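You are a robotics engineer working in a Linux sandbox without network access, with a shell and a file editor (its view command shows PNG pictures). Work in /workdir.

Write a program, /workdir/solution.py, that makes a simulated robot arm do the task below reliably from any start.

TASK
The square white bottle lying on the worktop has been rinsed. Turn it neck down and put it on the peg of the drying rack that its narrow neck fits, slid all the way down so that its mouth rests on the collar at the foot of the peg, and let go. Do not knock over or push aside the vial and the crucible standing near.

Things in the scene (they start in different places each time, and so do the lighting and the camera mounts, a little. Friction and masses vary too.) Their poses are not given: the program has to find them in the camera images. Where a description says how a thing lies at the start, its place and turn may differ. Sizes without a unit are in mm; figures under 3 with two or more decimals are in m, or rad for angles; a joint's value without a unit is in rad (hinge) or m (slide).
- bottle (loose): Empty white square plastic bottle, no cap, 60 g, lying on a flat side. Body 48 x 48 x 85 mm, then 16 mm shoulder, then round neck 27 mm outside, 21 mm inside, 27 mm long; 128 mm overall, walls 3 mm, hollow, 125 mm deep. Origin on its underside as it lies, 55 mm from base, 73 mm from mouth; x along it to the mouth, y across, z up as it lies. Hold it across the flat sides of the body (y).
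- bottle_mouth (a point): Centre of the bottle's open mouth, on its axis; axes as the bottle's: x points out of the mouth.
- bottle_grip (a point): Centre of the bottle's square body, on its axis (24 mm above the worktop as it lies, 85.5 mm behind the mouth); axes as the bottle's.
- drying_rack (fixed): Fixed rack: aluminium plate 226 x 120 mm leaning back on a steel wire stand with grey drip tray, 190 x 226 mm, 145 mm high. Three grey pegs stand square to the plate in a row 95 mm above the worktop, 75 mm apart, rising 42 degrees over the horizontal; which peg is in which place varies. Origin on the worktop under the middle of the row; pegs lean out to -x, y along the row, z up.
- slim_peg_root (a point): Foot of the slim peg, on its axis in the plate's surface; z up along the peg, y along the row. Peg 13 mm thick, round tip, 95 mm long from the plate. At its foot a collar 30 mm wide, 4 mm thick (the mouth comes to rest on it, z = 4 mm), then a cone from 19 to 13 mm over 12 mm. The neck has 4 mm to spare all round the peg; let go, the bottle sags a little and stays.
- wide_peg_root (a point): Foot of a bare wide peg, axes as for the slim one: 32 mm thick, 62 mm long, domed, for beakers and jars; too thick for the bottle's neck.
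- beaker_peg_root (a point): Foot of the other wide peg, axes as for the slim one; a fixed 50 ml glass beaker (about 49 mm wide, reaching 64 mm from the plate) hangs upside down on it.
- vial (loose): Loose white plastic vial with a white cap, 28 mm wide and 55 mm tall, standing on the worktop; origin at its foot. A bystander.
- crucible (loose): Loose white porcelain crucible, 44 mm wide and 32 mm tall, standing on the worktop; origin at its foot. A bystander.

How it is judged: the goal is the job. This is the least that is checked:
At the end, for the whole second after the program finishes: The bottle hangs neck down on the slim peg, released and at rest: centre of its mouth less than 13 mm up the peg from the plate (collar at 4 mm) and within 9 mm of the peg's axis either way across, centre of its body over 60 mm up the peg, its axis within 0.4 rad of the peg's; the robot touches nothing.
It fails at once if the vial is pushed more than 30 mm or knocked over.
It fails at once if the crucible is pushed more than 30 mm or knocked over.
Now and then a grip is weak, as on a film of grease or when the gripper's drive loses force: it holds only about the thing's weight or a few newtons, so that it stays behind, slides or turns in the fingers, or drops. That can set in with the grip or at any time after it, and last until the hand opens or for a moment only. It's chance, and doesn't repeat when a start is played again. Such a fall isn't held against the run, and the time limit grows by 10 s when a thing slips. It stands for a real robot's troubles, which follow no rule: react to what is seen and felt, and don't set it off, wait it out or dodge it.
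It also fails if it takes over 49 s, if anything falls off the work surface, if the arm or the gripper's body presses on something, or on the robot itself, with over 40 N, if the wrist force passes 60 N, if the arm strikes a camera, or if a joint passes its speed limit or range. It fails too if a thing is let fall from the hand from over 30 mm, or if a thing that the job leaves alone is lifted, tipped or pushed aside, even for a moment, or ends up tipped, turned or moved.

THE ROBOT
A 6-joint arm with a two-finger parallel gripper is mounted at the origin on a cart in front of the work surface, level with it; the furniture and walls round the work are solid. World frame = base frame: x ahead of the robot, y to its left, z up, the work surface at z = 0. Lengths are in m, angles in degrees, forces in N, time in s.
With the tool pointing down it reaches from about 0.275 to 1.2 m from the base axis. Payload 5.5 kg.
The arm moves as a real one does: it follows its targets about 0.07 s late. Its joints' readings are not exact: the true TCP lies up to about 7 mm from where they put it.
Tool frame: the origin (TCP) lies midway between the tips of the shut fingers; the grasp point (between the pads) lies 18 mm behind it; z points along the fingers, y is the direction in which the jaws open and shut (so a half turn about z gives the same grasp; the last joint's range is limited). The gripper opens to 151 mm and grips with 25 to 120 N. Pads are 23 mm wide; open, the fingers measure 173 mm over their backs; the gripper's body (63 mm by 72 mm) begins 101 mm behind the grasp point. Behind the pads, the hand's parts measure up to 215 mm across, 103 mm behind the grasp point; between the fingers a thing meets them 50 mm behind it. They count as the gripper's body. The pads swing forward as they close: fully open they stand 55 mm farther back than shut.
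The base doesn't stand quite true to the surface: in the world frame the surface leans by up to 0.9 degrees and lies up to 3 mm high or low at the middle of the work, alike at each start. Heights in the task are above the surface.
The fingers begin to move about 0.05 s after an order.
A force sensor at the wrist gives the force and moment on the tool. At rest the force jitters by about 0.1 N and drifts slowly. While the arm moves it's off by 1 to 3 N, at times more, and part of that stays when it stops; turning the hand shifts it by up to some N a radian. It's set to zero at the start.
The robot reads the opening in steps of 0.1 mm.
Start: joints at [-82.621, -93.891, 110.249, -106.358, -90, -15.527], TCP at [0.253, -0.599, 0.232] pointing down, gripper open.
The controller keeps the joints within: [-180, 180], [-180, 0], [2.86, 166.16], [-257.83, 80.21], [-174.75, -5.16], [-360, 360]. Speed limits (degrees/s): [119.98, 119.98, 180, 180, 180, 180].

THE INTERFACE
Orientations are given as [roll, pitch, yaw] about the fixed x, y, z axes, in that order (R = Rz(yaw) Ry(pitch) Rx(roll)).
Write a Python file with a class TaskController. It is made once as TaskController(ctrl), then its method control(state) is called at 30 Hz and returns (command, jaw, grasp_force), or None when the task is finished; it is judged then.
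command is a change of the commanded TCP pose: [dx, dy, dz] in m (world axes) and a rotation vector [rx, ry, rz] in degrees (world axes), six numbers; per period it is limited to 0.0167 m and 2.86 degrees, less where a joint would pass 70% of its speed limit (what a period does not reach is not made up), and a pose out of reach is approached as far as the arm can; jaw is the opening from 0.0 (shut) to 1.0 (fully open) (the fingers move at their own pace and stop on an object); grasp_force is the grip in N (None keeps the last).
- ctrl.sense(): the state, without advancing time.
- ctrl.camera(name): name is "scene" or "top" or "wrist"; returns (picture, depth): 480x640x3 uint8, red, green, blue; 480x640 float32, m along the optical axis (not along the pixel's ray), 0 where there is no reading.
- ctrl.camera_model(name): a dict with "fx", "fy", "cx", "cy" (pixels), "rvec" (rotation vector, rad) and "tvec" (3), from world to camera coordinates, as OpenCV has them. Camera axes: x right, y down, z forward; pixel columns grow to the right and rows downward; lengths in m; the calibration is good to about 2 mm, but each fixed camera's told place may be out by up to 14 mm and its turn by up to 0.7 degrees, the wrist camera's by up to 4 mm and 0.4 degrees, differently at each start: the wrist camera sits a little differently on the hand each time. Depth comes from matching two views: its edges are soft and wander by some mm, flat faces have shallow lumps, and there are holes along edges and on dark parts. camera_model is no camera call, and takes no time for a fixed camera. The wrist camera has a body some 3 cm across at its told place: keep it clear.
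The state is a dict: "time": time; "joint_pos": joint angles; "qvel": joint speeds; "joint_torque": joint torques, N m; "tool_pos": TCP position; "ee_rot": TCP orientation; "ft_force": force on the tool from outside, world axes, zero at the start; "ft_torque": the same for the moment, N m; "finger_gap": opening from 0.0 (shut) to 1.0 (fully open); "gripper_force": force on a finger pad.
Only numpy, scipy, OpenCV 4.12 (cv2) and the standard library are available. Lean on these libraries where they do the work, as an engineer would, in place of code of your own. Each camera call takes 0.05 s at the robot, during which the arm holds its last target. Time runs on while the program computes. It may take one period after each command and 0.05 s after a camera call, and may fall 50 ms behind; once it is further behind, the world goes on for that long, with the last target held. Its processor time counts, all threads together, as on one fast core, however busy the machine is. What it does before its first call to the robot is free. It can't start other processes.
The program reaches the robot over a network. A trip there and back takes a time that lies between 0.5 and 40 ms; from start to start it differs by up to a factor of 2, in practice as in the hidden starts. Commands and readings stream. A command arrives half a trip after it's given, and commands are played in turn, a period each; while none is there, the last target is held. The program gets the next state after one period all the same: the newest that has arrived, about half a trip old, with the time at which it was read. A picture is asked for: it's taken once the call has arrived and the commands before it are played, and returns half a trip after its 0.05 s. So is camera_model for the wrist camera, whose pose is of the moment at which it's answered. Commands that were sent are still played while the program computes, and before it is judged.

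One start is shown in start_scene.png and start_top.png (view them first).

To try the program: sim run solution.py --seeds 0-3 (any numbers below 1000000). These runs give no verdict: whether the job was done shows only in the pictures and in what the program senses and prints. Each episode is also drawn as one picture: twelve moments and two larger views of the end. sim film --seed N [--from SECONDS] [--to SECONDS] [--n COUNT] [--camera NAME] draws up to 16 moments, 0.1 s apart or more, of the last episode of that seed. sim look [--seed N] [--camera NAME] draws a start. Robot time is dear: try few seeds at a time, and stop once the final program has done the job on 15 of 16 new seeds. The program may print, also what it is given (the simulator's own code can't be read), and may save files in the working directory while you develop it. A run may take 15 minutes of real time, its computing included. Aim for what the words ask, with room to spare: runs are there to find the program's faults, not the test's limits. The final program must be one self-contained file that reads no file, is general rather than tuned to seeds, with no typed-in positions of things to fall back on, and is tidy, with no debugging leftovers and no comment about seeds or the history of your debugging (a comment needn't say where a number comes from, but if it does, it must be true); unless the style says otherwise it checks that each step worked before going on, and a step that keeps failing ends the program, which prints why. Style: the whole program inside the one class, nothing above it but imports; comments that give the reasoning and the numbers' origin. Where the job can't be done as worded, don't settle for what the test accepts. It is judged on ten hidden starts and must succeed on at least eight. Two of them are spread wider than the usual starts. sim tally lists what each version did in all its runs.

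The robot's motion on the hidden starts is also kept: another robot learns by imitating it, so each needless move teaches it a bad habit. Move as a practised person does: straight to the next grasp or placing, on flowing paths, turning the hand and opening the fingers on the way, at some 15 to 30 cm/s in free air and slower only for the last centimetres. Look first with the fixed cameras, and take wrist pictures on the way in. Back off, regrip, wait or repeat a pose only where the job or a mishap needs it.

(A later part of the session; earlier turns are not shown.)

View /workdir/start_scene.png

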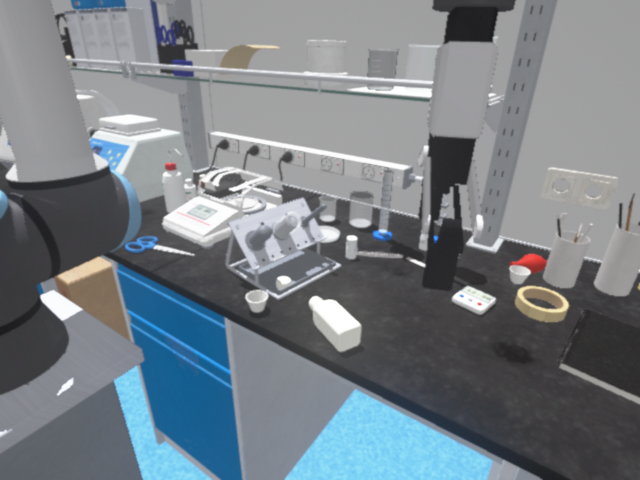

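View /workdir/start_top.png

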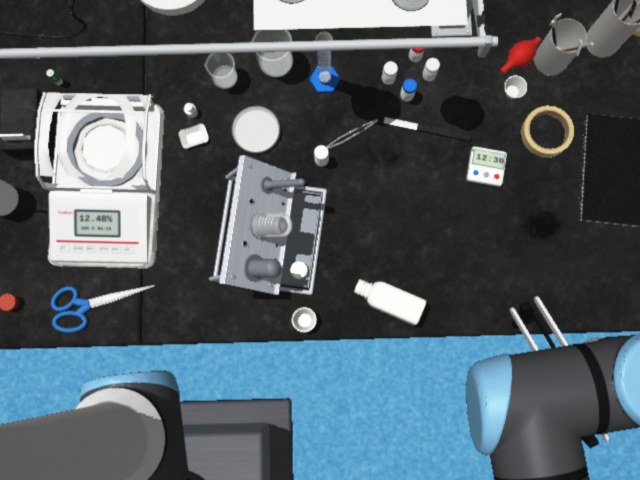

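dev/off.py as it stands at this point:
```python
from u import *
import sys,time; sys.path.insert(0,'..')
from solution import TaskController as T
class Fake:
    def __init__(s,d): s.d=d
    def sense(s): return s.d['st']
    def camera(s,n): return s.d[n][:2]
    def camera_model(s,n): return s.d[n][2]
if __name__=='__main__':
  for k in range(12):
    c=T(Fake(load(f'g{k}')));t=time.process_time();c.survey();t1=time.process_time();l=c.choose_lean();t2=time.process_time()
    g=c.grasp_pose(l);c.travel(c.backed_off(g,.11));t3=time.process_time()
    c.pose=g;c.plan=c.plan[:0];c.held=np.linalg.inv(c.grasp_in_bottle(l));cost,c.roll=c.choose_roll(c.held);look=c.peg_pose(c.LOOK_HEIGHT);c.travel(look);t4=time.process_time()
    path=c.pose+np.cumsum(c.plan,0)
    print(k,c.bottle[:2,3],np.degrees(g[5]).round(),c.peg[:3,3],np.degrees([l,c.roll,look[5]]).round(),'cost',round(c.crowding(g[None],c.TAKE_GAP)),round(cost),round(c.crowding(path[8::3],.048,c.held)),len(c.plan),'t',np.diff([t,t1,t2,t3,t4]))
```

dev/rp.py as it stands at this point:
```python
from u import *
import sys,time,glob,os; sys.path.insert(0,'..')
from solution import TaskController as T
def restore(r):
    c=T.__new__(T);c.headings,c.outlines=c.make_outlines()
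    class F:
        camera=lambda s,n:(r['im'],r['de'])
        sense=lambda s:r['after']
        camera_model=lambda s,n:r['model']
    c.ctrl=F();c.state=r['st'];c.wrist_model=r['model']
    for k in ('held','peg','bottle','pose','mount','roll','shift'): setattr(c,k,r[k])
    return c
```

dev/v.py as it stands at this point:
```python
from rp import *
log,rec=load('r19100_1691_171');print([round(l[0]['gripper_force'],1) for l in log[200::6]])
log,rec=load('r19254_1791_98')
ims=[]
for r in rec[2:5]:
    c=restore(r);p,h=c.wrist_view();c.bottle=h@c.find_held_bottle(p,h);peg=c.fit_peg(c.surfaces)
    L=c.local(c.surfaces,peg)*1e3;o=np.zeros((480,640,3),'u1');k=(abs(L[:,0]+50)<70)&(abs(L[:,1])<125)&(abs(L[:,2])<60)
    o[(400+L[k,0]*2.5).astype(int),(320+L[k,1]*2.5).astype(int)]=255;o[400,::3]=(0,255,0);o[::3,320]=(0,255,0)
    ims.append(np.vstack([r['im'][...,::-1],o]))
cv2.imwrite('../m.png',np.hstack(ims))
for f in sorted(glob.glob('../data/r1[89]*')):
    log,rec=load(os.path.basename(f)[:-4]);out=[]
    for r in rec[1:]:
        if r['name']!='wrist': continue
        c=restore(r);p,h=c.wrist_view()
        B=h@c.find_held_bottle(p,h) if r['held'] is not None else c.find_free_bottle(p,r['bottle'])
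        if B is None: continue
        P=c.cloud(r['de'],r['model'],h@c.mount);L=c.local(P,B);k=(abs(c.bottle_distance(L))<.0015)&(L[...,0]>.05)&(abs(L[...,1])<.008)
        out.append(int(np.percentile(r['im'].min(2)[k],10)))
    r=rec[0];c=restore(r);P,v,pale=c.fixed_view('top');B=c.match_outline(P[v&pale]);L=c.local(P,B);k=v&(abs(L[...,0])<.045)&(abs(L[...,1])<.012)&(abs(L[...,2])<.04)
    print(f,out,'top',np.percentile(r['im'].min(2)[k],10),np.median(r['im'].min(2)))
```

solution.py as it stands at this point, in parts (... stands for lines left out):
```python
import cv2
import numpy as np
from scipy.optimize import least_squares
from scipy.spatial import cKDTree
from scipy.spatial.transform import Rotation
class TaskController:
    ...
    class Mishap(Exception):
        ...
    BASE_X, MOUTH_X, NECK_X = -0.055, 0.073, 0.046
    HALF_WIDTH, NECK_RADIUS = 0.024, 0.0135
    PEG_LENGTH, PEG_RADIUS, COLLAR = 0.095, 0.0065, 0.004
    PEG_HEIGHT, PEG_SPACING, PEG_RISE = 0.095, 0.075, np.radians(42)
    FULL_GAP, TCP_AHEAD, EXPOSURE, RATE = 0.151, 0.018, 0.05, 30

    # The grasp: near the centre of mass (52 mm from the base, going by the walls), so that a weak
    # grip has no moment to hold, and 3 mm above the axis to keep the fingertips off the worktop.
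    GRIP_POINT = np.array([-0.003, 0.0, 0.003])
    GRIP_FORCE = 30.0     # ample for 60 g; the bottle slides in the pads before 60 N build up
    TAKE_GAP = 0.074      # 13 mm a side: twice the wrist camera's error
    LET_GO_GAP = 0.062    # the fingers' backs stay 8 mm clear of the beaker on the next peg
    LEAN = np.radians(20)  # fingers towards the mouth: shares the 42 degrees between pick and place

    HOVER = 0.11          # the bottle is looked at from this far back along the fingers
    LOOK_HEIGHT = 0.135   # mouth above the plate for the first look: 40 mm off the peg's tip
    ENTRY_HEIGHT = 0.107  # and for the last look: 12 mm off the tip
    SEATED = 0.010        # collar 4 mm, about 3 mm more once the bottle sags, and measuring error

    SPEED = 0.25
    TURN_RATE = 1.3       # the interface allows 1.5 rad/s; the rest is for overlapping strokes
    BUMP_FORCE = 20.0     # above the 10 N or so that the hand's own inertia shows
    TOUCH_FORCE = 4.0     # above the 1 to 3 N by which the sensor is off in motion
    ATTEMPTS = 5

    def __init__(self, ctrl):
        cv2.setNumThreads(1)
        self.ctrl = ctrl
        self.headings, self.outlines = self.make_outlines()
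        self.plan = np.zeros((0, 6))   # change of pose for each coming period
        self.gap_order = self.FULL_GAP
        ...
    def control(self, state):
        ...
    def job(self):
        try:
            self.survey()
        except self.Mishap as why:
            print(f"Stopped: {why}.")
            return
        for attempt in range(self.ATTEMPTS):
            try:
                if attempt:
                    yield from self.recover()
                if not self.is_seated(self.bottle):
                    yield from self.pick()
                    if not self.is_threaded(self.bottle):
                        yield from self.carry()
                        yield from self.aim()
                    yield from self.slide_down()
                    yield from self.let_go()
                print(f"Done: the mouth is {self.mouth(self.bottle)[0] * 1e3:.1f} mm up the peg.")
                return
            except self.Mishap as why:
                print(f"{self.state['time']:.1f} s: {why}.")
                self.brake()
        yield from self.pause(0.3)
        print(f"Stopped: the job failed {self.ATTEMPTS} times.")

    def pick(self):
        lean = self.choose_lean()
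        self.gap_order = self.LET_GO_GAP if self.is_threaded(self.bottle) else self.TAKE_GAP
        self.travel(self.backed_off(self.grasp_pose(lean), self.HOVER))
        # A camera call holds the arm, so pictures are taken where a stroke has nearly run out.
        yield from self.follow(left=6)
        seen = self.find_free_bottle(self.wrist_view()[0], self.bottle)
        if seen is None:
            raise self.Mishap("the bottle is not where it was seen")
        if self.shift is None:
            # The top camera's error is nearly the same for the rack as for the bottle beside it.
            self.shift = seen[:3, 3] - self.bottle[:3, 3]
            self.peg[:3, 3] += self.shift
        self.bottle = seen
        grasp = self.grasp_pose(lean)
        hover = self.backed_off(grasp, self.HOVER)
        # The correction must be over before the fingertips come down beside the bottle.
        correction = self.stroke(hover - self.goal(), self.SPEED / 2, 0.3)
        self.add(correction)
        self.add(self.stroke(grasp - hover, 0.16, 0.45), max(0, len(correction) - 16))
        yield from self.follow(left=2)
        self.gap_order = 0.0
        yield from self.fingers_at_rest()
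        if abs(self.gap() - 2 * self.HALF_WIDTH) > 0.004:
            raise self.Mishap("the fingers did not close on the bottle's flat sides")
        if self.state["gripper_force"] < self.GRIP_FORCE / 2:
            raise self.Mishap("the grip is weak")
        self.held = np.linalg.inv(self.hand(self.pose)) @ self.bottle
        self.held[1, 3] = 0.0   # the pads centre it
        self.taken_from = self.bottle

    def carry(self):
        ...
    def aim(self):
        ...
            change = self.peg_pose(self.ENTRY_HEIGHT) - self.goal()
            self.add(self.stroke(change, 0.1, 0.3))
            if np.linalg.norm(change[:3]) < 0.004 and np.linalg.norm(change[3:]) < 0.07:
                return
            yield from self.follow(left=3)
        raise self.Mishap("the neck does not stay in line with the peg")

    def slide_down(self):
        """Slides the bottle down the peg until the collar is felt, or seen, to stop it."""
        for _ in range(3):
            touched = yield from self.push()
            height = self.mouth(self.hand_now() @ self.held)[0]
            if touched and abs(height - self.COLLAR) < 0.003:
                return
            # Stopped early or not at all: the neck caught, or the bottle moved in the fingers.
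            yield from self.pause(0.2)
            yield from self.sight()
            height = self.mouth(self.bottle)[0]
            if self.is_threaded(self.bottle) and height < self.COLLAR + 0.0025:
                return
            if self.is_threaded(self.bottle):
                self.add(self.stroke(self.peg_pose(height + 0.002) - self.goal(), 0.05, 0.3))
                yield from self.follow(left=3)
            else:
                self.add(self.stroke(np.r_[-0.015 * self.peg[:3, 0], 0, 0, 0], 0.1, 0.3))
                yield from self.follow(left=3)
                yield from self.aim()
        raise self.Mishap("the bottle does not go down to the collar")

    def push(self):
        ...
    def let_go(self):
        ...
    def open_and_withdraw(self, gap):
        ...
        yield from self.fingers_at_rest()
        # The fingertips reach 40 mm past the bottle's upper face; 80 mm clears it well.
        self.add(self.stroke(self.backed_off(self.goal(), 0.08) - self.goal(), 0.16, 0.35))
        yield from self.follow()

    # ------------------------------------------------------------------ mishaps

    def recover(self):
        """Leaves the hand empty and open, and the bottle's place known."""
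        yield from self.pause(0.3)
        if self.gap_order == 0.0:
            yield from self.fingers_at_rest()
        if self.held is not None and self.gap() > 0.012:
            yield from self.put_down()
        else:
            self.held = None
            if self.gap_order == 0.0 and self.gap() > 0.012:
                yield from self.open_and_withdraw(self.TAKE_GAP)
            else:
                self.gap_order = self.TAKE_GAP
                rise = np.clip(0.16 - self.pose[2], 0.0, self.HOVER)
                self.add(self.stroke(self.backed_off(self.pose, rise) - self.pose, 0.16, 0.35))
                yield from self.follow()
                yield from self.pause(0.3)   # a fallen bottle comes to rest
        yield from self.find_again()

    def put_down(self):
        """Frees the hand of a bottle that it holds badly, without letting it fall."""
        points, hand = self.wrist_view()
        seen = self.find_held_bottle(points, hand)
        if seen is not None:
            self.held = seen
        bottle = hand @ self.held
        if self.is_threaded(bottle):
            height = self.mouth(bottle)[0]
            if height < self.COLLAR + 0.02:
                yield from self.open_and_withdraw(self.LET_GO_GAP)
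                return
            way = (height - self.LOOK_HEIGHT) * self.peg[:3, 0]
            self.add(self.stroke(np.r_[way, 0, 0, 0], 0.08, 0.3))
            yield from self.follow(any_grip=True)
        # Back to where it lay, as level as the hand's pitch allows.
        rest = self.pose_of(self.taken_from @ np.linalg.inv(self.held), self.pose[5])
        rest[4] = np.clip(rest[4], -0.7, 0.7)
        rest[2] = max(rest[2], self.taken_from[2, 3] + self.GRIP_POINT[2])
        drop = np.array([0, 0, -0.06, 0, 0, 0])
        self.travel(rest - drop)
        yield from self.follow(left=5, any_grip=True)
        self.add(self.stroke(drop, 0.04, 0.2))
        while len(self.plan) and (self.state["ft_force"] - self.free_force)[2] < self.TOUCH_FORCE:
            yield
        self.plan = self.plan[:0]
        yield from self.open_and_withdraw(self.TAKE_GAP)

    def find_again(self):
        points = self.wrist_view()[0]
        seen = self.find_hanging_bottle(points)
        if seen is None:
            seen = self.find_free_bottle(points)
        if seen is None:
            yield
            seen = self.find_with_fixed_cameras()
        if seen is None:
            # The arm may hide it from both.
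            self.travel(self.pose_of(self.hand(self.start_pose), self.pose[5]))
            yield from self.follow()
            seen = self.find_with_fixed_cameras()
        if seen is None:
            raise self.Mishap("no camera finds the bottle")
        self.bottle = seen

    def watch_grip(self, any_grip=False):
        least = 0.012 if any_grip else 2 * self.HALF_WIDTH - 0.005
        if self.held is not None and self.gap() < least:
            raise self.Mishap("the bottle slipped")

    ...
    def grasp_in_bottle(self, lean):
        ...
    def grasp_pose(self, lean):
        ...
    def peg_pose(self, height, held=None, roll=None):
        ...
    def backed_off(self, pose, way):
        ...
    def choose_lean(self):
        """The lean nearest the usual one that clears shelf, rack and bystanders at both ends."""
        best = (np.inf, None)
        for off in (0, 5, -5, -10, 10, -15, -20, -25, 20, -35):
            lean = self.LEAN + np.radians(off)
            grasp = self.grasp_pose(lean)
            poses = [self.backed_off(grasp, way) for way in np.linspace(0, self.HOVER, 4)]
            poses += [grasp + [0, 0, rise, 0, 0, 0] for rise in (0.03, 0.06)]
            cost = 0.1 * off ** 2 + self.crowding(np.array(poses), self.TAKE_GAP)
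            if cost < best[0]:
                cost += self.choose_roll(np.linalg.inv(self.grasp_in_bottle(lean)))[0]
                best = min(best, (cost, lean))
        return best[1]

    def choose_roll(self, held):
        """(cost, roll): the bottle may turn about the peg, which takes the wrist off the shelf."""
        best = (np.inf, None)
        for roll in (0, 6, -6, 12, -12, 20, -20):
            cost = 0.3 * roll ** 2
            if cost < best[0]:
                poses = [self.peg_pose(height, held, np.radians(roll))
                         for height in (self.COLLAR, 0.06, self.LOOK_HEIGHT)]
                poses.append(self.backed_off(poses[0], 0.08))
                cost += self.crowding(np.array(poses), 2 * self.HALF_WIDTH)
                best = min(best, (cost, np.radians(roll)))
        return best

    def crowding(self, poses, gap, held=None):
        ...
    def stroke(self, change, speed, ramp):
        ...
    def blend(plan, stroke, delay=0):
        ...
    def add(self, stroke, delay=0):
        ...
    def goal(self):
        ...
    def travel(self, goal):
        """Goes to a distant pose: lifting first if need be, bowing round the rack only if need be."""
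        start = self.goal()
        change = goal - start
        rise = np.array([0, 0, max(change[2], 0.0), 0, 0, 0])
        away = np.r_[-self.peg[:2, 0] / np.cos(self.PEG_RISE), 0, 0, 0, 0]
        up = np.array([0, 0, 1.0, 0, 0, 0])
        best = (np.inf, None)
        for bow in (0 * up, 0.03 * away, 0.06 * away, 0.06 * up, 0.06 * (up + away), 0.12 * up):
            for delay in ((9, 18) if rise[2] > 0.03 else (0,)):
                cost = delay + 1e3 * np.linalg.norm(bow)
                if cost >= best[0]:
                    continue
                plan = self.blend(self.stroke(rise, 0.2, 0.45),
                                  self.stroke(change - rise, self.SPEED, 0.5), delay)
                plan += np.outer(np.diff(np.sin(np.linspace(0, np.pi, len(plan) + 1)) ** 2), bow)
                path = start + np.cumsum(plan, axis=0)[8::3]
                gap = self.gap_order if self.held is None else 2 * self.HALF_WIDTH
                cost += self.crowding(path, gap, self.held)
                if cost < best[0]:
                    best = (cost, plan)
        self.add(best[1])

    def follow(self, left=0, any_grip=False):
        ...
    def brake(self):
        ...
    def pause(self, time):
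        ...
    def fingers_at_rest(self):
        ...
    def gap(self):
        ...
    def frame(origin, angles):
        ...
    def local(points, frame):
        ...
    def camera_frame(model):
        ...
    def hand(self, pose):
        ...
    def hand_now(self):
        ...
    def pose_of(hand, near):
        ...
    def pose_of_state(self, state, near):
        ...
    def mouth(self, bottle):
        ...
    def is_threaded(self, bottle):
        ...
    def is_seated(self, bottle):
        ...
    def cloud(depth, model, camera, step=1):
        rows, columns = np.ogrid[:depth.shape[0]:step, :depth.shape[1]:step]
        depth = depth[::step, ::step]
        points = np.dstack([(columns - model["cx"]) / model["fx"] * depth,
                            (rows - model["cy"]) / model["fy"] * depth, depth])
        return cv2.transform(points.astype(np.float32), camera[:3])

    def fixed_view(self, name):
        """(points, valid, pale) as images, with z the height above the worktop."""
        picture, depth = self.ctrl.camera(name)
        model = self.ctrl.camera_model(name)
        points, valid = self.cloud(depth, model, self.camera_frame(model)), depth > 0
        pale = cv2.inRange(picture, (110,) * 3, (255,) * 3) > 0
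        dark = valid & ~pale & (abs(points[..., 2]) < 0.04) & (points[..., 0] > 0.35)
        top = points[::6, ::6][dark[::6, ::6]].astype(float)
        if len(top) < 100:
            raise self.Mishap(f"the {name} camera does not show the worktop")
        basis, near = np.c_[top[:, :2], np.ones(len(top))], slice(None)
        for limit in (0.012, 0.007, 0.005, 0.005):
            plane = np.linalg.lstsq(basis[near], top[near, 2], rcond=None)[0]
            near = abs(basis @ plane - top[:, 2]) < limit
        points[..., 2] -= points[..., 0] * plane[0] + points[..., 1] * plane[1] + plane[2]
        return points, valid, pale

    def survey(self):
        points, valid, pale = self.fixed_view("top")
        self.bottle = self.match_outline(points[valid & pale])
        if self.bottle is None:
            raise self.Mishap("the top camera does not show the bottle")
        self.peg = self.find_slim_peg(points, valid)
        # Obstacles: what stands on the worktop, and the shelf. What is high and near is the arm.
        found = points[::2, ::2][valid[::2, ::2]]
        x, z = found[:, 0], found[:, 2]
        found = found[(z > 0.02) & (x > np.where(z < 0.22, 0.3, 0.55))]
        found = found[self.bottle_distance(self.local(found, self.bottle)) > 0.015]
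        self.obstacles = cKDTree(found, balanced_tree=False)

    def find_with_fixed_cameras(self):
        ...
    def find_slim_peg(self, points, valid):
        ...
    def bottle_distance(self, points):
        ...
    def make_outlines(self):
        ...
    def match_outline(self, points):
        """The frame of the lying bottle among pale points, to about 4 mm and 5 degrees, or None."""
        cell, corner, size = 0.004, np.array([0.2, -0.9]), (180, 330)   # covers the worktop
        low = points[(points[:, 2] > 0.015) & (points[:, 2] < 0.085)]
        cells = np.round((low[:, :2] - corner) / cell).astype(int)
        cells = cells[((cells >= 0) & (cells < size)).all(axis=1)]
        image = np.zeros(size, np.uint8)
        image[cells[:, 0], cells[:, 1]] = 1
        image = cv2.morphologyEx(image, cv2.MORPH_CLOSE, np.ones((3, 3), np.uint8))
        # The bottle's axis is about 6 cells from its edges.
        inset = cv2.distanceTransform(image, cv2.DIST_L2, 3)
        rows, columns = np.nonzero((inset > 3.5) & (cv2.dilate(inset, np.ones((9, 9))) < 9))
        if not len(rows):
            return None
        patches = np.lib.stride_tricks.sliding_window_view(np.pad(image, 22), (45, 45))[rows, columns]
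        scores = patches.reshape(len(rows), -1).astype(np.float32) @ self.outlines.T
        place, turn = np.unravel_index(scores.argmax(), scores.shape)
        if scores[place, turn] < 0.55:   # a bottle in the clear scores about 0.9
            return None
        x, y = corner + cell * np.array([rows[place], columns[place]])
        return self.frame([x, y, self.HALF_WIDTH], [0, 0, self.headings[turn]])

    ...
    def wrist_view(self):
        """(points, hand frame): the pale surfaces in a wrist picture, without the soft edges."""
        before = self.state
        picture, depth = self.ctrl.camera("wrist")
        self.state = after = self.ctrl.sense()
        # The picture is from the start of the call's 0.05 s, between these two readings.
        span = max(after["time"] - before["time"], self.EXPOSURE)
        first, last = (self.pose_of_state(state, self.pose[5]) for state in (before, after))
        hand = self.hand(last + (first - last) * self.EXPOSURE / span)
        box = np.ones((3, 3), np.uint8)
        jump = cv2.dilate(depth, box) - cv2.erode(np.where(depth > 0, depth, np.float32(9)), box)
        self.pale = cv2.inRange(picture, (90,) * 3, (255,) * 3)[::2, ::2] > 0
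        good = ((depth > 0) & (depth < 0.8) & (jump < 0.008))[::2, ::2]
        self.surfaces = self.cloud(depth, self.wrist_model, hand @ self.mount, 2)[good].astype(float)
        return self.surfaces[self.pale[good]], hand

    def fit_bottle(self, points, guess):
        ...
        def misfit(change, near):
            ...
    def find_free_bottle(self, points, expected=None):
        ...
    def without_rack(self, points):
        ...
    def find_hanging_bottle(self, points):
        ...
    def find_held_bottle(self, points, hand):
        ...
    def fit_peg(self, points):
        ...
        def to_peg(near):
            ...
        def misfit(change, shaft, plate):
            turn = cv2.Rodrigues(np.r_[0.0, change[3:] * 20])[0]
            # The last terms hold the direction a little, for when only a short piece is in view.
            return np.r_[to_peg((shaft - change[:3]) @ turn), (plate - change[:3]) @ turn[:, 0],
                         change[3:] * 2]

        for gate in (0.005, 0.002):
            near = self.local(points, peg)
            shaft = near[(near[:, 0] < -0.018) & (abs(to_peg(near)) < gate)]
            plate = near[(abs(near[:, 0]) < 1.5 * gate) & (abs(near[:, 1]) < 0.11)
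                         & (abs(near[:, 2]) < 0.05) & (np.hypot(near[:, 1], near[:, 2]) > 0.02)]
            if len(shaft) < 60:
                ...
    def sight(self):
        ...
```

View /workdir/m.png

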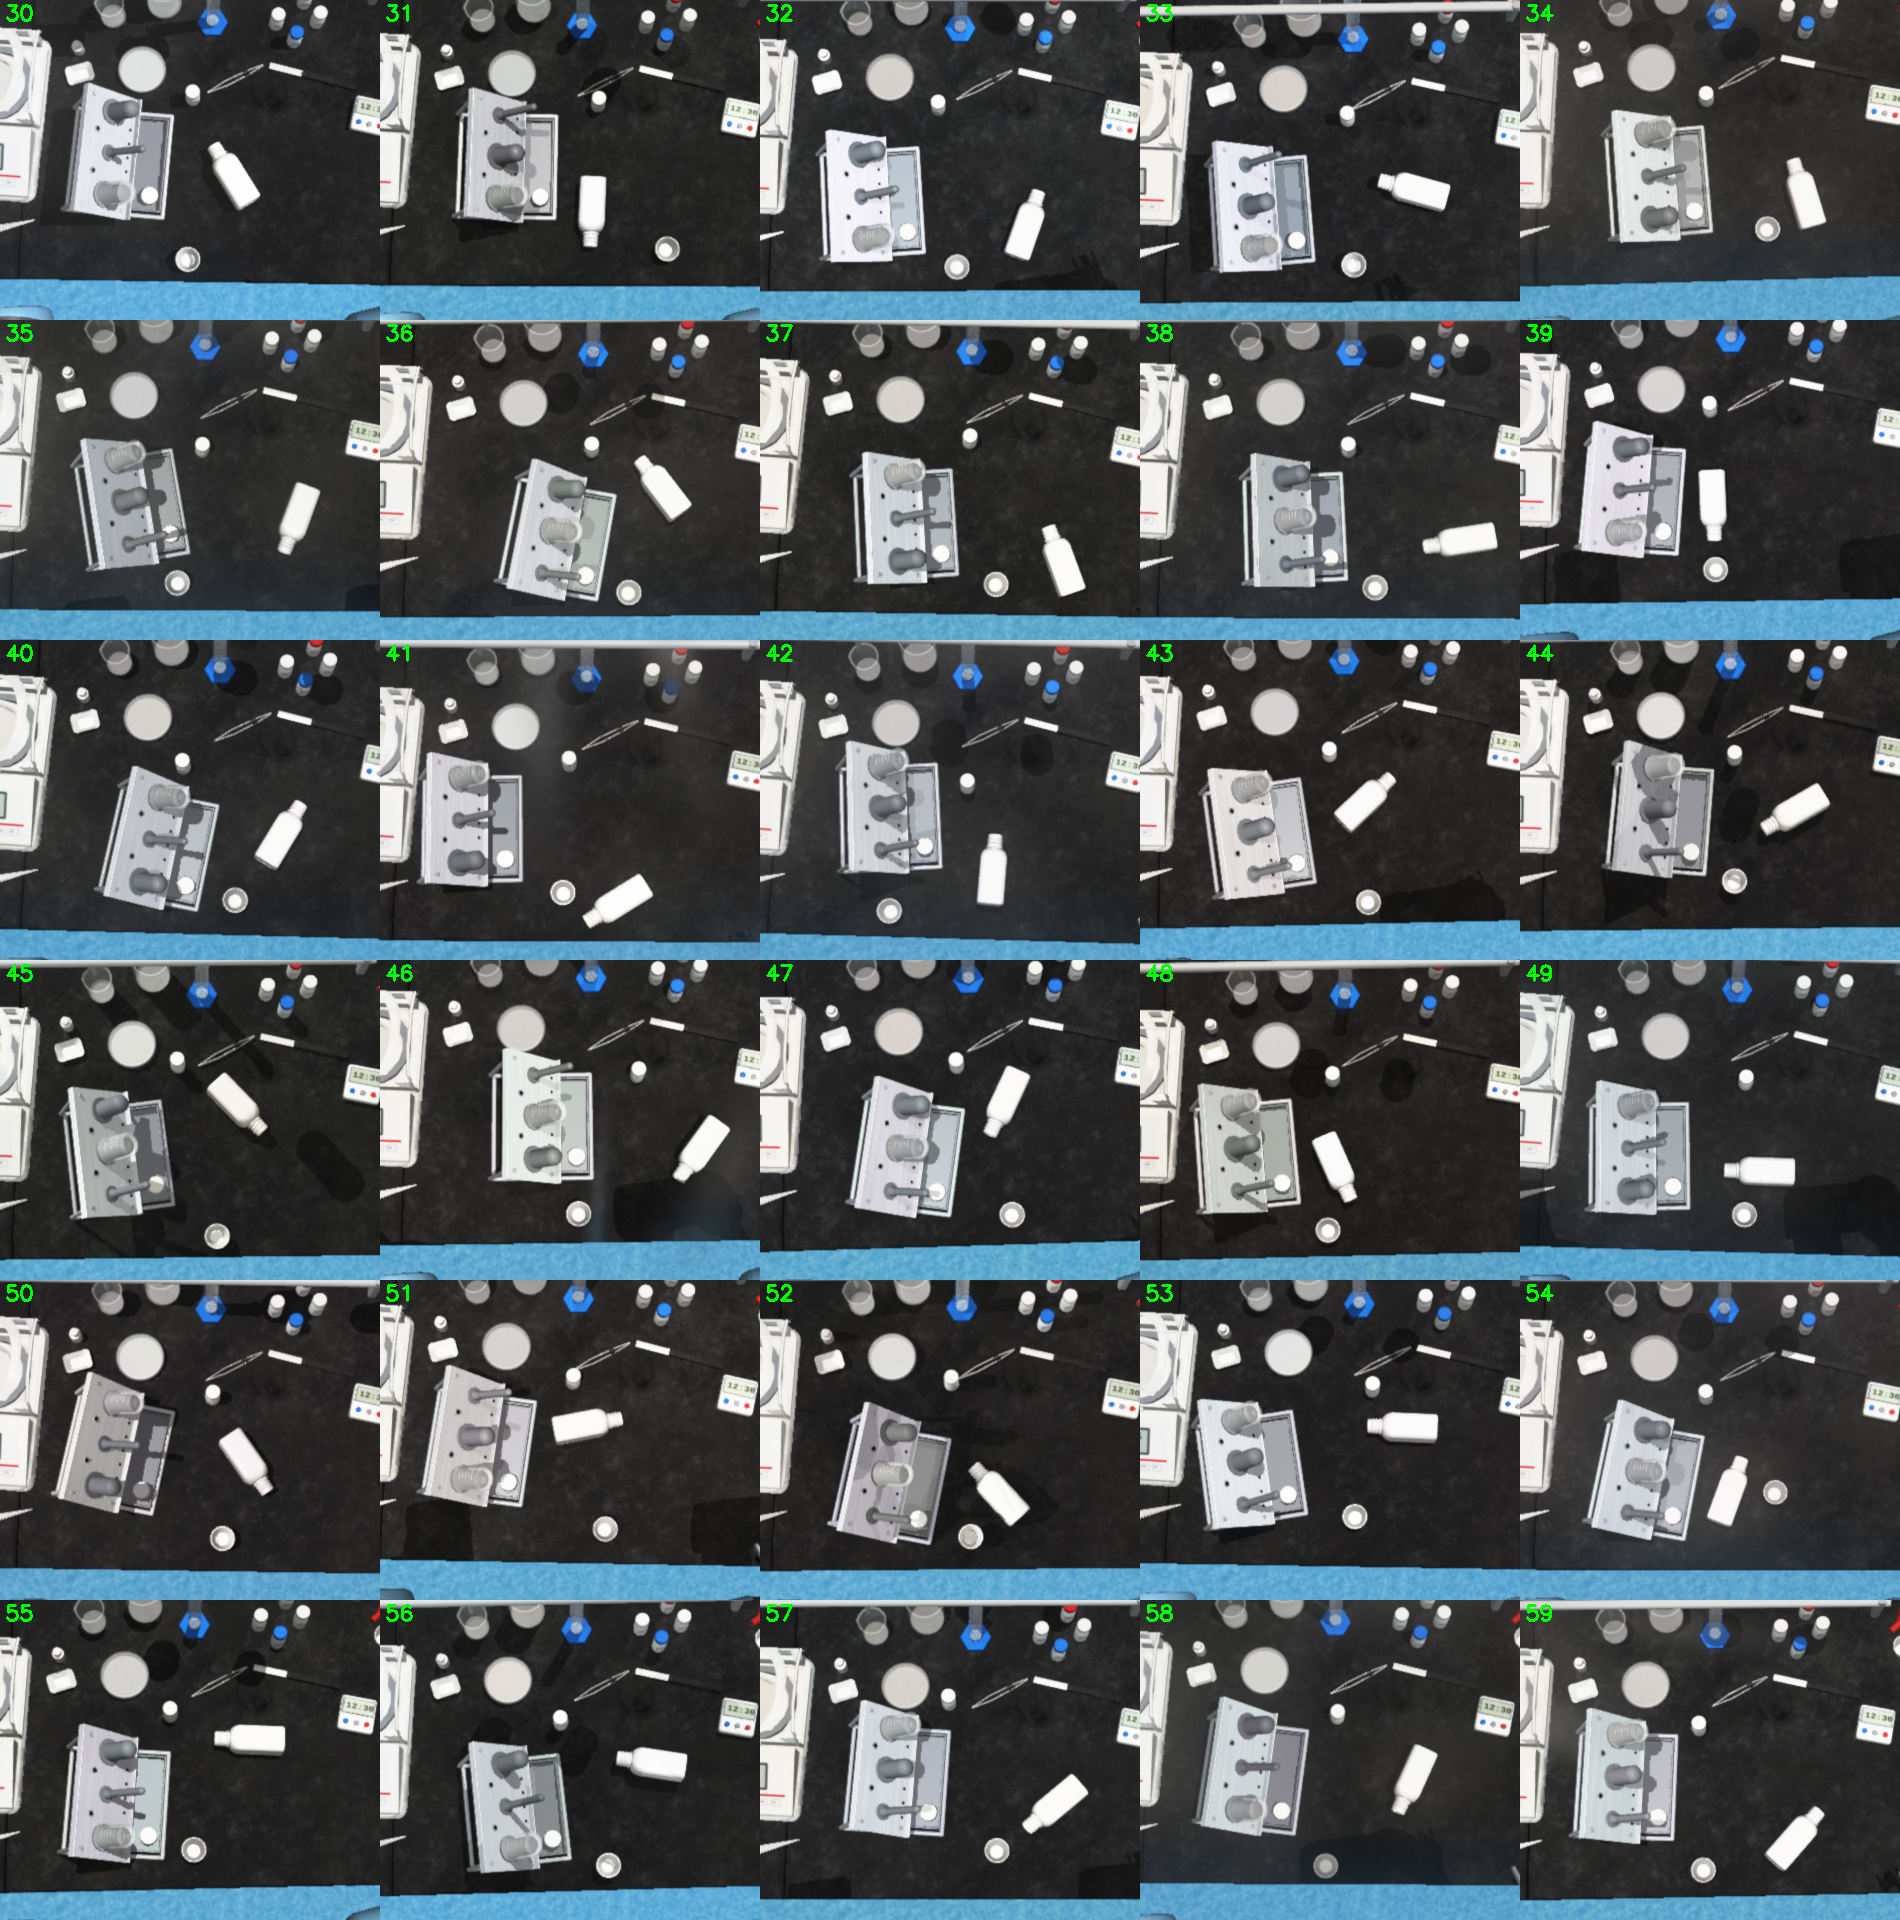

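```bash
cd /workdir; cat > dev/ed1.py <<'E'
s=open('solution.py').read()
def rep(a,b):
    global s
    assert s.count(a)==1,(s.count(a),a)
    s=s.replace(a,b)
def between(a,b,new):
    global s
    i=s.index(a);j=s.index(b,i);s=s[:i]+new+s[j:]
rep('''    GRIP_FORCE = 30.0     # ample for 60 g; the bottle slides in the pads before 60 N build up
''','''    GRIP_FORCE = 25.0     # the least there is: ample for 60 g, and a bottle that jams can slide
''')
rep('''    ATTEMPTS = 5
''','''    PALE = 85             # grey level between the worktop (about 50) and the shaded bottle (125)
    ATTEMPTS = 5
''')
rep('''                    if not self.is_threaded(self.bottle):
                        yield from self.carry()
                        yield from self.aim()
                    yield from self.slide_down()
''','''                    if not self.is_threaded(self.bottle):
                        yield from self.carry()
                    yield from self.hang()
''')
between('''        grasp = self.grasp_pose(lean)
        hover''','''    def carry''','''        grasp, self.gap_order = self.choose_hold(lean)
        hover = self.backed_off(grasp, self.HOVER)
        # The correction must be over before the fingertips come down beside the bottle.
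        correction = self.stroke(hover - self.goal(), self.SPEED / 2, 0.3)
        self.add(correction)
        self.add(self.stroke(grasp - hover, 0.16, 0.45), max(0, len(correction) - 16))
        yield from self.follow(left=2)
        yield from self.grip()
        self.held = np.linalg.inv(self.hand(self.pose)) @ self.bottle
        self.held[1, 3] = 0.0   # the pads centre it
        if not self.is_threaded(self.bottle):
            self.taken_from = self.bottle

    def grip(self):
        opening = self.gap_order
        for again in (False, True):
            if again:
                self.gap_order = opening
                yield from self.fingers_at_rest()
            self.gap_order = 0.0
            yield from self.fingers_at_rest()
            if abs(self.gap() - 2 * self.HALF_WIDTH) > 0.004:
                raise self.Mishap("the fingers did not close on the bottle's flat sides")
            if self.state["gripper_force"] > self.GRIP_FORCE / 3:
                return
        raise self.Mishap("the fingers do not press")

''')
between('''    def slide_down''','''    def push''','''    def hang(self):
        """Slides the bottle onto the peg and down it, until the collar is felt or seen to stop it."""
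        for _ in range(3):
            if self.is_threaded(self.bottle):
                # Part of the way down already: square it to the peg, or the neck binds.
                height = self.mouth(self.bottle)[0] + 0.002
                self.add(self.stroke(self.peg_pose(height) - self.goal(), 0.05, 0.3))
                yield from self.follow(left=3)
            else:
                yield from self.aim()
            touched = yield from self.push()
            height = self.mouth(self.hand_now() @ self.held)[0]
            if touched and abs(height - self.COLLAR) < 0.003:
                return
            # Stopped early or not at all: the neck caught, or the bottle moved in the fingers.
            yield from self.pause(0.15)
            yield from self.sight()
            height = self.mouth(self.bottle)[0]
            if not self.is_threaded(self.bottle):
                self.draw_back(max(self.ENTRY_HEIGHT - height, 0.012))
                yield from self.follow(left=3)
            elif height < self.COLLAR + 0.0025:
                return
        raise self.Mishap("the bottle does not go down to the collar")

    def draw_back(self, way):
        self.add(self.stroke(np.r_[-way * self.peg[:3, 0], 0, 0, 0], 0.08, 0.3))

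''')
between('''    def recover''','''    def find_again''','''    def recover(self):
        """Leaves the hand empty and open, and the bottle's place known."""
        yield from self.fingers_at_rest()
        between_fingers = self.gap_order == 0.0 and self.gap() > self.EMPTY_GAP
        if self.held is not None and between_fingers:
            yield from self.put_down()
        elif between_fingers or self.held is not None and self.is_threaded(self.hand_now() @ self.held):
            yield from self.open_and_withdraw(self.LET_GO_GAP)
        else:
            # Rise only as far as it takes to overlook the place.
            self.held, self.gap_order = None, self.TAKE_GAP
            rise = np.clip(0.14 - self.pose[2], 0.0, self.HOVER)
            self.add(self.stroke(self.backed_off(self.pose, rise) - self.pose, 0.16, 0.35))
            yield from self.pause(0.7)   # a fallen bottle comes to rest
            yield from self.follow()
        yield from self.find_again()

    def put_down(self):
        """Frees the hand of a bottle that it holds badly, without letting it fall."""
        points, hand = self.wrist_view()
        seen = self.find_held_bottle(points, hand)
        if seen is not None:
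            self.held = seen
        height, offset = self.mouth(hand @ self.held)
        if height < self.COLLAR + 0.02 and self.is_threaded(hand @ self.held):
            yield from self.open_and_withdraw(self.LET_GO_GAP)
            return
        if height < self.ENTRY_HEIGHT and offset < 0.04:
            self.draw_back(self.LOOK_HEIGHT - height)
            yield from self.follow(any_grip=True)
        rest = self.choose_rest()
        # Coming down by feel from 60 mm allows for a bottle that hangs mouth down.
        drop = np.array([0, 0, np.clip(rest[2] - self.pose[2], -0.06, 0.0), 0, 0, 0])
        self.travel(rest - drop)
        yield from self.follow(left=5, any_grip=True)
        self.add(self.stroke(drop, 0.04, 0.2))
        while len(self.plan) and (self.state["ft_force"] - self.free_force)[2] < self.TOUCH_FORCE:
            yield
        self.plan = self.plan[:0]
        yield from self.open_and_withdraw(self.TAKE_GAP)

''')
rep("least = 0.012 if any_grip","least = self.EMPTY_GAP if any_grip")
rep('''    LEAN = ''','''    EMPTY_GAP = 0.012     # well under the neck's 27 mm: nothing is between the fingers
    LEAN = ''')
rep('''    def choose_roll''','''    def choose_hold(self, lean):
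        """(pose, opening): the usual grasp, unless the wrist picture shows something in its way."""
        grasp = self.bottle @ self.grasp_in_bottle(lean)
        near = self.surfaces[np.linalg.norm(self.surfaces - self.bottle[:3, 3], axis=1) < 0.1]
        height = near[:, 2] - self.bottle[2, 3]   # leaves out the worktop and the hand itself
        near = near[(height > -0.016) & (height < 0.06)]
        near = near[self.bottle_distance(self.local(near, self.bottle)) > 0.005]
        best = (np.inf, None, None)
        for gap in (self.gap_order, self.LET_GO_GAP):
            for along in (0.0, 0.012, -0.012, -0.024):
                hand = self.frame(along * self.bottle[:3, 0], [0, 0, 0]) @ grasp
                x, y, z = abs(self.local(near, hand) - [0, 0, 0.018]).T   # from the fingertips
                ahead = self.local(near, hand)[:, 2] > 0.018
                # What the fingers sweep, with 5 mm to spare: 11 mm thick, 33 mm at the knuckles.
                thickness = np.interp(z, [0.035, 0.065], [0.011, 0.033])
                hits = np.sum(~ahead & (x < 0.0165) & (y < gap / 2 + thickness + 0.005))
                cost = hits + 500 * (abs(along) + self.gap_order - gap)
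                if cost < best[0]:
                    best = (cost, hand, gap)
        return self.pose_of(best[1], self.pose[5]), best[2]

    def choose_rest(self):
        """A pose that lays the held bottle down in the clear, at or near where it was taken."""
        best = (np.inf, None)
        for way in (0.0, 0.05, 0.1):
            for heading in (self.pose[5], np.arctan2(self.taken_from[1, 0], self.taken_from[0, 0])):
                place = self.taken_from[:3, 3] + way * self.away_from_rack()
                rest = self.pose_of(self.frame(place, [0, 0, heading]) @ np.linalg.inv(self.held),
                                    self.pose[5])
                rest[2] = max(rest[2], place[2] + self.GRIP_POINT[2])   # fingertips off the worktop
                rest[4] = np.clip(rest[4], -0.7, 0.7)
                cost = (100 * way + 10 * abs(rest[5] - self.pose[5])
                        + self.crowding(rest[None], self.TAKE_GAP, self.held))
                if cost < best[0]:
                    best = (cost, rest)
        return best[1]

    def away_from_rack(self):
        return np.r_[-self.peg[:2, 0] / np.cos(self.PEG_RISE), 0.0]

    def choose_roll''')
rep('''                x, y, z = abs(self.local(near, hand) - [0, 0, 0.018]).T   # from the fingertips
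                ahead = self.local(near, hand)[:, 2] > 0.018
                # What the fingers sweep, with 5 mm to spare: 11 mm thick, 33 mm at the knuckles.
                thickness = np.interp(z, [0.035, 0.065], [0.011, 0.033])
                hits = np.sum(~ahead & (x < 0.0165) & (y < gap / 2 + thickness + 0.005))
''','''                x, y, z = self.local(near, hand).T
                # What the fingers sweep, with 5 mm to spare: 11 mm thick, 33 mm at the knuckles.
                reach = gap / 2 + np.interp(-z, [0.02, 0.05], [0.011, 0.033]) + 0.005
                hits = np.sum((z < self.TCP_AHEAD) & (abs(x) < 0.0165) & (abs(y) < reach))
''')
rep("away = np.r_[-self.peg[:2, 0] / np.cos(self.PEG_RISE), 0, 0, 0, 0]","away = np.r_[self.away_from_rack(), 0, 0, 0]")
rep("cv2.inRange(picture, (110,) * 3, (255,) * 3) > 0","self.pale(picture)")
rep('''        self.pale = cv2.inRange(picture, (90,) * 3, (255,) * 3)[::2, ::2] > 0
''','')
rep("self.surfaces[self.pale[good]]","self.surfaces[self.pale(picture)[::2, ::2][good]]")
rep('''    def fixed_view''','''    def pale(self, picture):
        return cv2.inRange(picture, (self.PALE,) * 3, (255,) * 3) > 0

    def fixed_view''')
rep('''        found = points[::2, ::2][valid[::2, ::2]]
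        x, z = found[:, 0], found[:, 2]
        found = found[(z > 0.02) & (x > np.where(z < 0.22, 0.3, 0.55))]
''','''        x, z = points[..., 0], points[..., 2]
        solid = valid & (z > np.where(pale, 0.012, 0.02)) & (x > np.where(z < 0.22, 0.3, 0.55))
        found = points[::2, ::2][solid[::2, ::2]]
''')
rep('''            plate = near[(abs(near[:, 0]) < 1.5 * gate) & (abs(near[:, 1]) < 0.11)
                         & (abs(near[:, 2]) < 0.05) & (np.hypot(near[:, 1], near[:, 2]) > 0.02)]
''','''            x, y, z = near.T
            # Bare plate only: not the feet of the pegs, nor the lip along its lower edge.
            between = (y + self.PEG_SPACING / 2) % self.PEG_SPACING - self.PEG_SPACING / 2
            plate = near[(abs(x) < 1.5 * gate) & (abs(z) < 0.05) & (np.hypot(between, z) > 0.028)]
''')
rep('''        """(points, hand frame): the pale surfaces in a wrist picture, without the soft edges."""''','''        """(pale points, hand frame) of a wrist picture, soft edges left out. Keeps all in `surfaces`."""''')
open('solution.py','w').write(s)
E
python3 dev/ed1.py; cat >> dev/dbg.py <<'E'
    def choose_hold(s, lean):
        r = super().choose_hold(lean); s.say('hold', ((r[0]-s.grasp_pose(lean))[:3] @ s.bottle[:3,0]*1e3).round(), r[1]); return r
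E
cd dev; python3 off.py | cut -c1-110; cat > v.py <<'E'
from off import *
ims=[]
for k in range(12):
    c=T(Fake(load(f'g{k}')));c.survey();D=c.obstacles.data;o=np.zeros((300,480,3),'u1');u=(240-(D[:,1]+.25)*600).astype(int);v=(300-(D[:,0]-.3)*600).astype(int);g=(u>=0)&(u<479)&(v>=0)&(v<299)
    o[v[g],u[g]]=col(D[g,2][None],0,.2,np.ones((1,g.sum()),bool))[0];ims.append(cv2.dilate(o,np.ones((2,2))))
    P,v,p=c.fixed_view('scene');B=c.match_outline(P[v&p]);print(None if B is None else (np.linalg.inv(c.bottle)@B)[:2])
cv2.imwrite('../m.png',np.vstack([np.hstack(ims[i:i+4]) for i in (0,4,8)]))
E
python3 v.py | paste - -
```

View /workdir/m.png

```text
0 [ 0.52  -0.296] -140.0 [ 0.5232 -0.0979  0.095 ] [  20.    0. -283.] cost 0 0 0 83 t [0.2875 0.0655 0.0146 0
1 [ 0.54 -0.34] -130.0 [ 0.4305 -0.0693  0.095 ] [  15.    0. -259.] cost 0 0 0 78 t [0.3246 0.0771 0.0019 0.0
2 [ 0.556 -0.292] -40.0 [ 0.4938 -0.1006  0.095 ] [20.  0. 82.] cost 0 0 0 76 t [0.2529 0.0658 0.0137 0.0166]
3 [ 0.62  -0.352] 50.0 [ 0.5412 -0.0996  0.095 ] [20.  0. 80.] cost 0 0 0 45 t [0.2475 0.0642 0.0017 0.0284]
4 [ 0.488 -0.428] 20.0 [ 0.5249 -0.0791  0.095 ] [20.  0. 85.] cost 0 0 0 55 t [0.2629 0.0489 0.0135 0.0167]
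5 [ 0.54 -0.36] 100.0 [ 0.4192 -0.1253  0.095 ] [20.  0. 80.] cost 0 1 0 45 t [0.2431 0.0642 0.0016 0.0156]
6 [ 0.476 -0.332] -90.0 [ 0.5413 -0.1311  0.095 ] [20.  0. 87.] cost 0 0 0 97 t [0.2846 0.0639 0.0019 0.0172]
7 [ 0.488 -0.408] -90.0 [ 0.5091 -0.1416  0.095 ] [20.  0. 84.] cost 0 0 0 96 t [0.2366 0.0622 0.0019 0.0295]
8 [ 0.432 -0.416] -30.0 [ 0.505  -0.0782  0.095 ] [20.  0. 96.] cost 0 0 0 77 t [0.2558 0.0495 0.0136 0.0174]
9 [ 0.44  -0.304] -120.0 [ 0.4681 -0.1096  0.095 ] [  20.    0. -263.] cost 0 0 0 84 t [0.2479 0.0649 0.0137 0
10 [ 0.412 -0.416] -20.0 [ 0.5489 -0.1173  0.095 ] [20.  0. 81.] cost 0 0 0 67 t [0.2678 0.051  0.0136 0.0165]
11 [ 0.516 -0.46 ] -240.0 [ 0.5152 -0.2258  0.095 ] [  20.    0. -280.] cost 0 0 0 47 t [0.2608 0.0635 0.0028 
[[ 0.9848  0.1736  0.      0.0082]	 [-0.1736  0.9848  0.      0.0036]]
[[ 1.      0.      0.     -0.0011]	 [-0.      1.      0.      0.02  ]]
[[ 1.     -0.      0.     -0.0108]	 [ 0.      1.      0.      0.0066]]
[[-0.6428 -0.766   0.      0.1649]	 [ 0.766  -0.6428  0.      0.1644]]
[[ 0.9848 -0.1736  0.      0.    ]	 [ 0.1736  0.9848  0.      0.    ]]
[[ 1. -0.  0. -0.]	 [-0.  1.  0.  0.]]
[[ 1.     0.     0.    -0.016]	 [ 0.     1.     0.     0.   ]]
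[[ 0.9848  0.1736  0.     -0.008 ]	 [-0.1736  0.9848  0.     -0.008 ]]
[[ 1.      0.      0.     -0.0005]	 [ 0.      1.      0.      0.0089]]
[[ 0.9848 -0.1736  0.      0.0065]	 [ 0.1736  0.9848  0.     -0.0193]]
[[1.     0.     0.     0.0038]	 [0.     1.     0.     0.0014]]
[[ 1.      0.      0.     -0.0055]	 [ 0.      1.      0.     -0.0015]]
```

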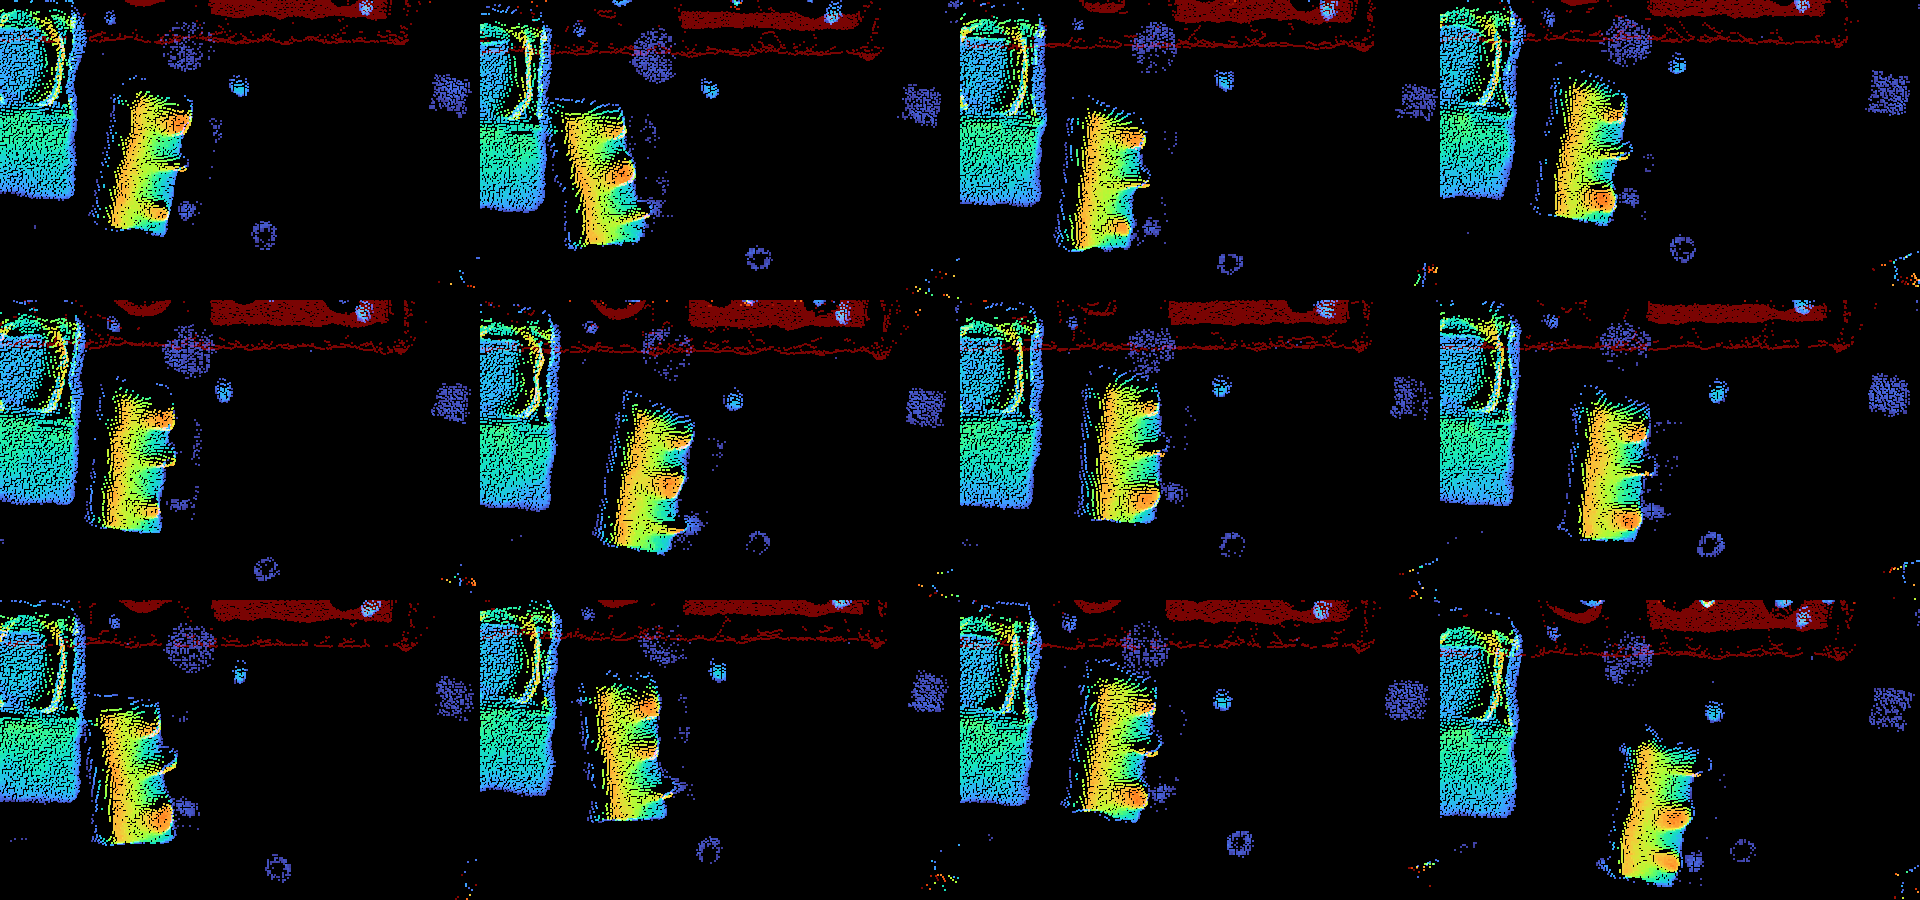

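```bash
cd /workdir; cat > dev/e.py <<'E'
class Ed:
    def __init__(s): s.s=open('/workdir/solution.py').read()
    def rep(s,a,b):
        assert s.s.count(a)==1,(s.s.count(a),a); s.s=s.s.replace(a,b)
    def between(s,a,b,new):
        i=s.s.index(a);j=s.s.index(b,i);s.s=s.s[:i]+new+s.s[j:]
    def save(s): open('/workdir/solution.py','w').write(s.s)
E
cd dev; python3 - <<'E'
from e import Ed
e=Ed()
e.rep('''        solid = valid & (z > np.where(pale, 0.012, 0.02)) & (x > np.where(z < 0.22, 0.3, 0.55))
''','''        arm = cv2.dilate(np.uint8(valid & (z > 0.22) & (x < 0.55)), np.ones((31, 31))) > 0
        solid = valid & ~arm & (z > np.where(pale, 0.012, 0.02)) & (x > 0.3)
''')
e.rep("What is high and near is the arm.","What is high and near is the arm,\n        # which is left out with its soft edges.")
e.save()
E
cat > v.py <<'E'
from rp import *
import off,inspect,textwrap
src=textwrap.dedent(inspect.getsource(T.match_outline)).replace("    if scores[place, turn] <","    self.score=round(float(scores[place,turn]),2)\n    if scores[place, turn] <");ns={'np':np,'cv2':cv2};exec(src,ns);T.match_outline=ns['match_outline']
def sc(c,pts,B):
    c.score=0;c.match_outline(pts[np.linalg.norm(pts-B[:3,3],axis=1)<.11]);a=c.score;c.score=0;c.match_outline(pts[c.bottle_distance(c.local(pts,B))>.03]);return a,c.score
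for k in range(12):
    c=T(off.Fake(load(f'g{k}')));c.survey();D=c.obstacles.data;o=[np.sum((D[:,0]<.4)&(D[:,1]<-.45))]
    for n in ('top','scene'):
        P,v,p=c.fixed_view(n);o.append(sc(c,P[v&p],c.bottle))
    print(k,o)
for f in sorted(glob.glob('../data/r1[89]*')):
    log,rec=load(os.path.basename(f)[:-4]);o=[]
    for r in rec[1:]:
        c=restore(r);p,h=c.wrist_view()
        if r['held'] is None and r['bottle'][2,3]<.05:
            B=c.find_free_bottle(p,r['bottle'])
            if B is not None:o.append(sc(c,p,B))
        else: c.score=0;c.match_outline(p);o.append(c.score)
    print(o)
E
python3 v.py
```

```text
0 [np.int64(1), (0.88, 0.64), (0.89, 0.59)]
1 [np.int64(0), (0.89, 0.74), (0.86, 0.72)]
2 [np.int64(0), (0.88, 0.59), (0.72, 0.7)]
3 [np.int64(0), (0.86, 0.67), (0.73, 0.73)]
4 [np.int64(0), (0.88, 0.63), (0.84, 0.71)]
5 [np.int64(1), (0.89, 0.63), (0.81, 0.63)]
6 [np.int64(2), (0.92, 0.61), (0.8, 0.69)]
7 [np.int64(2), (0.88, 0.71), (0.76, 0.68)]
8 [np.int64(0), (0.95, 0.64), (0.71, 0.65)]
9 [np.int64(2), (0.91, 0.61), (0.78, 0.63)]
10 [np.int64(0), (0.92, 0.74), (0.75, 0.6)]
11 [np.int64(3), (0.95, 0.69), (0.7, 0.67)]
[(0.9, 0), 0.38, 0.57, 0.29]
[(0.92, 0), 0.45, 0.62, 0.39]
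[(0.92, 0.7), 0.34, 0.58, 0.35]
[(0.87, 0.59), 0.38, 0.55, 0.35]
[(0.9, 0.51), 0.4, 0.57, 0.3]
[(0.93, 0.56), 0.45, 0.54, 0]
[(0.92, 0.71), 0.48, 0, 0]
[(0.93, 0.47), 0, 0.56, 0]
[(0.9, 0.7), (0.9, 0.73), (0.92, 0.76), 0.46, 0.6, 0.39, 0.35]
[(0.87, 0.64), (0.86, 0.53), (0.9, 0.6), 0.46, 0.61, 0.4]
[(0.91, 0.66), 0.51, 0.6, 0.87, (0.95, 0.72), 0.5, 0.55, 0.4]
[(0.87, 0.64), 0.32, 0.55, 0.26, 0.46]
[(0.89, 0.75), 0, 0.54, 0.56, 0]
```

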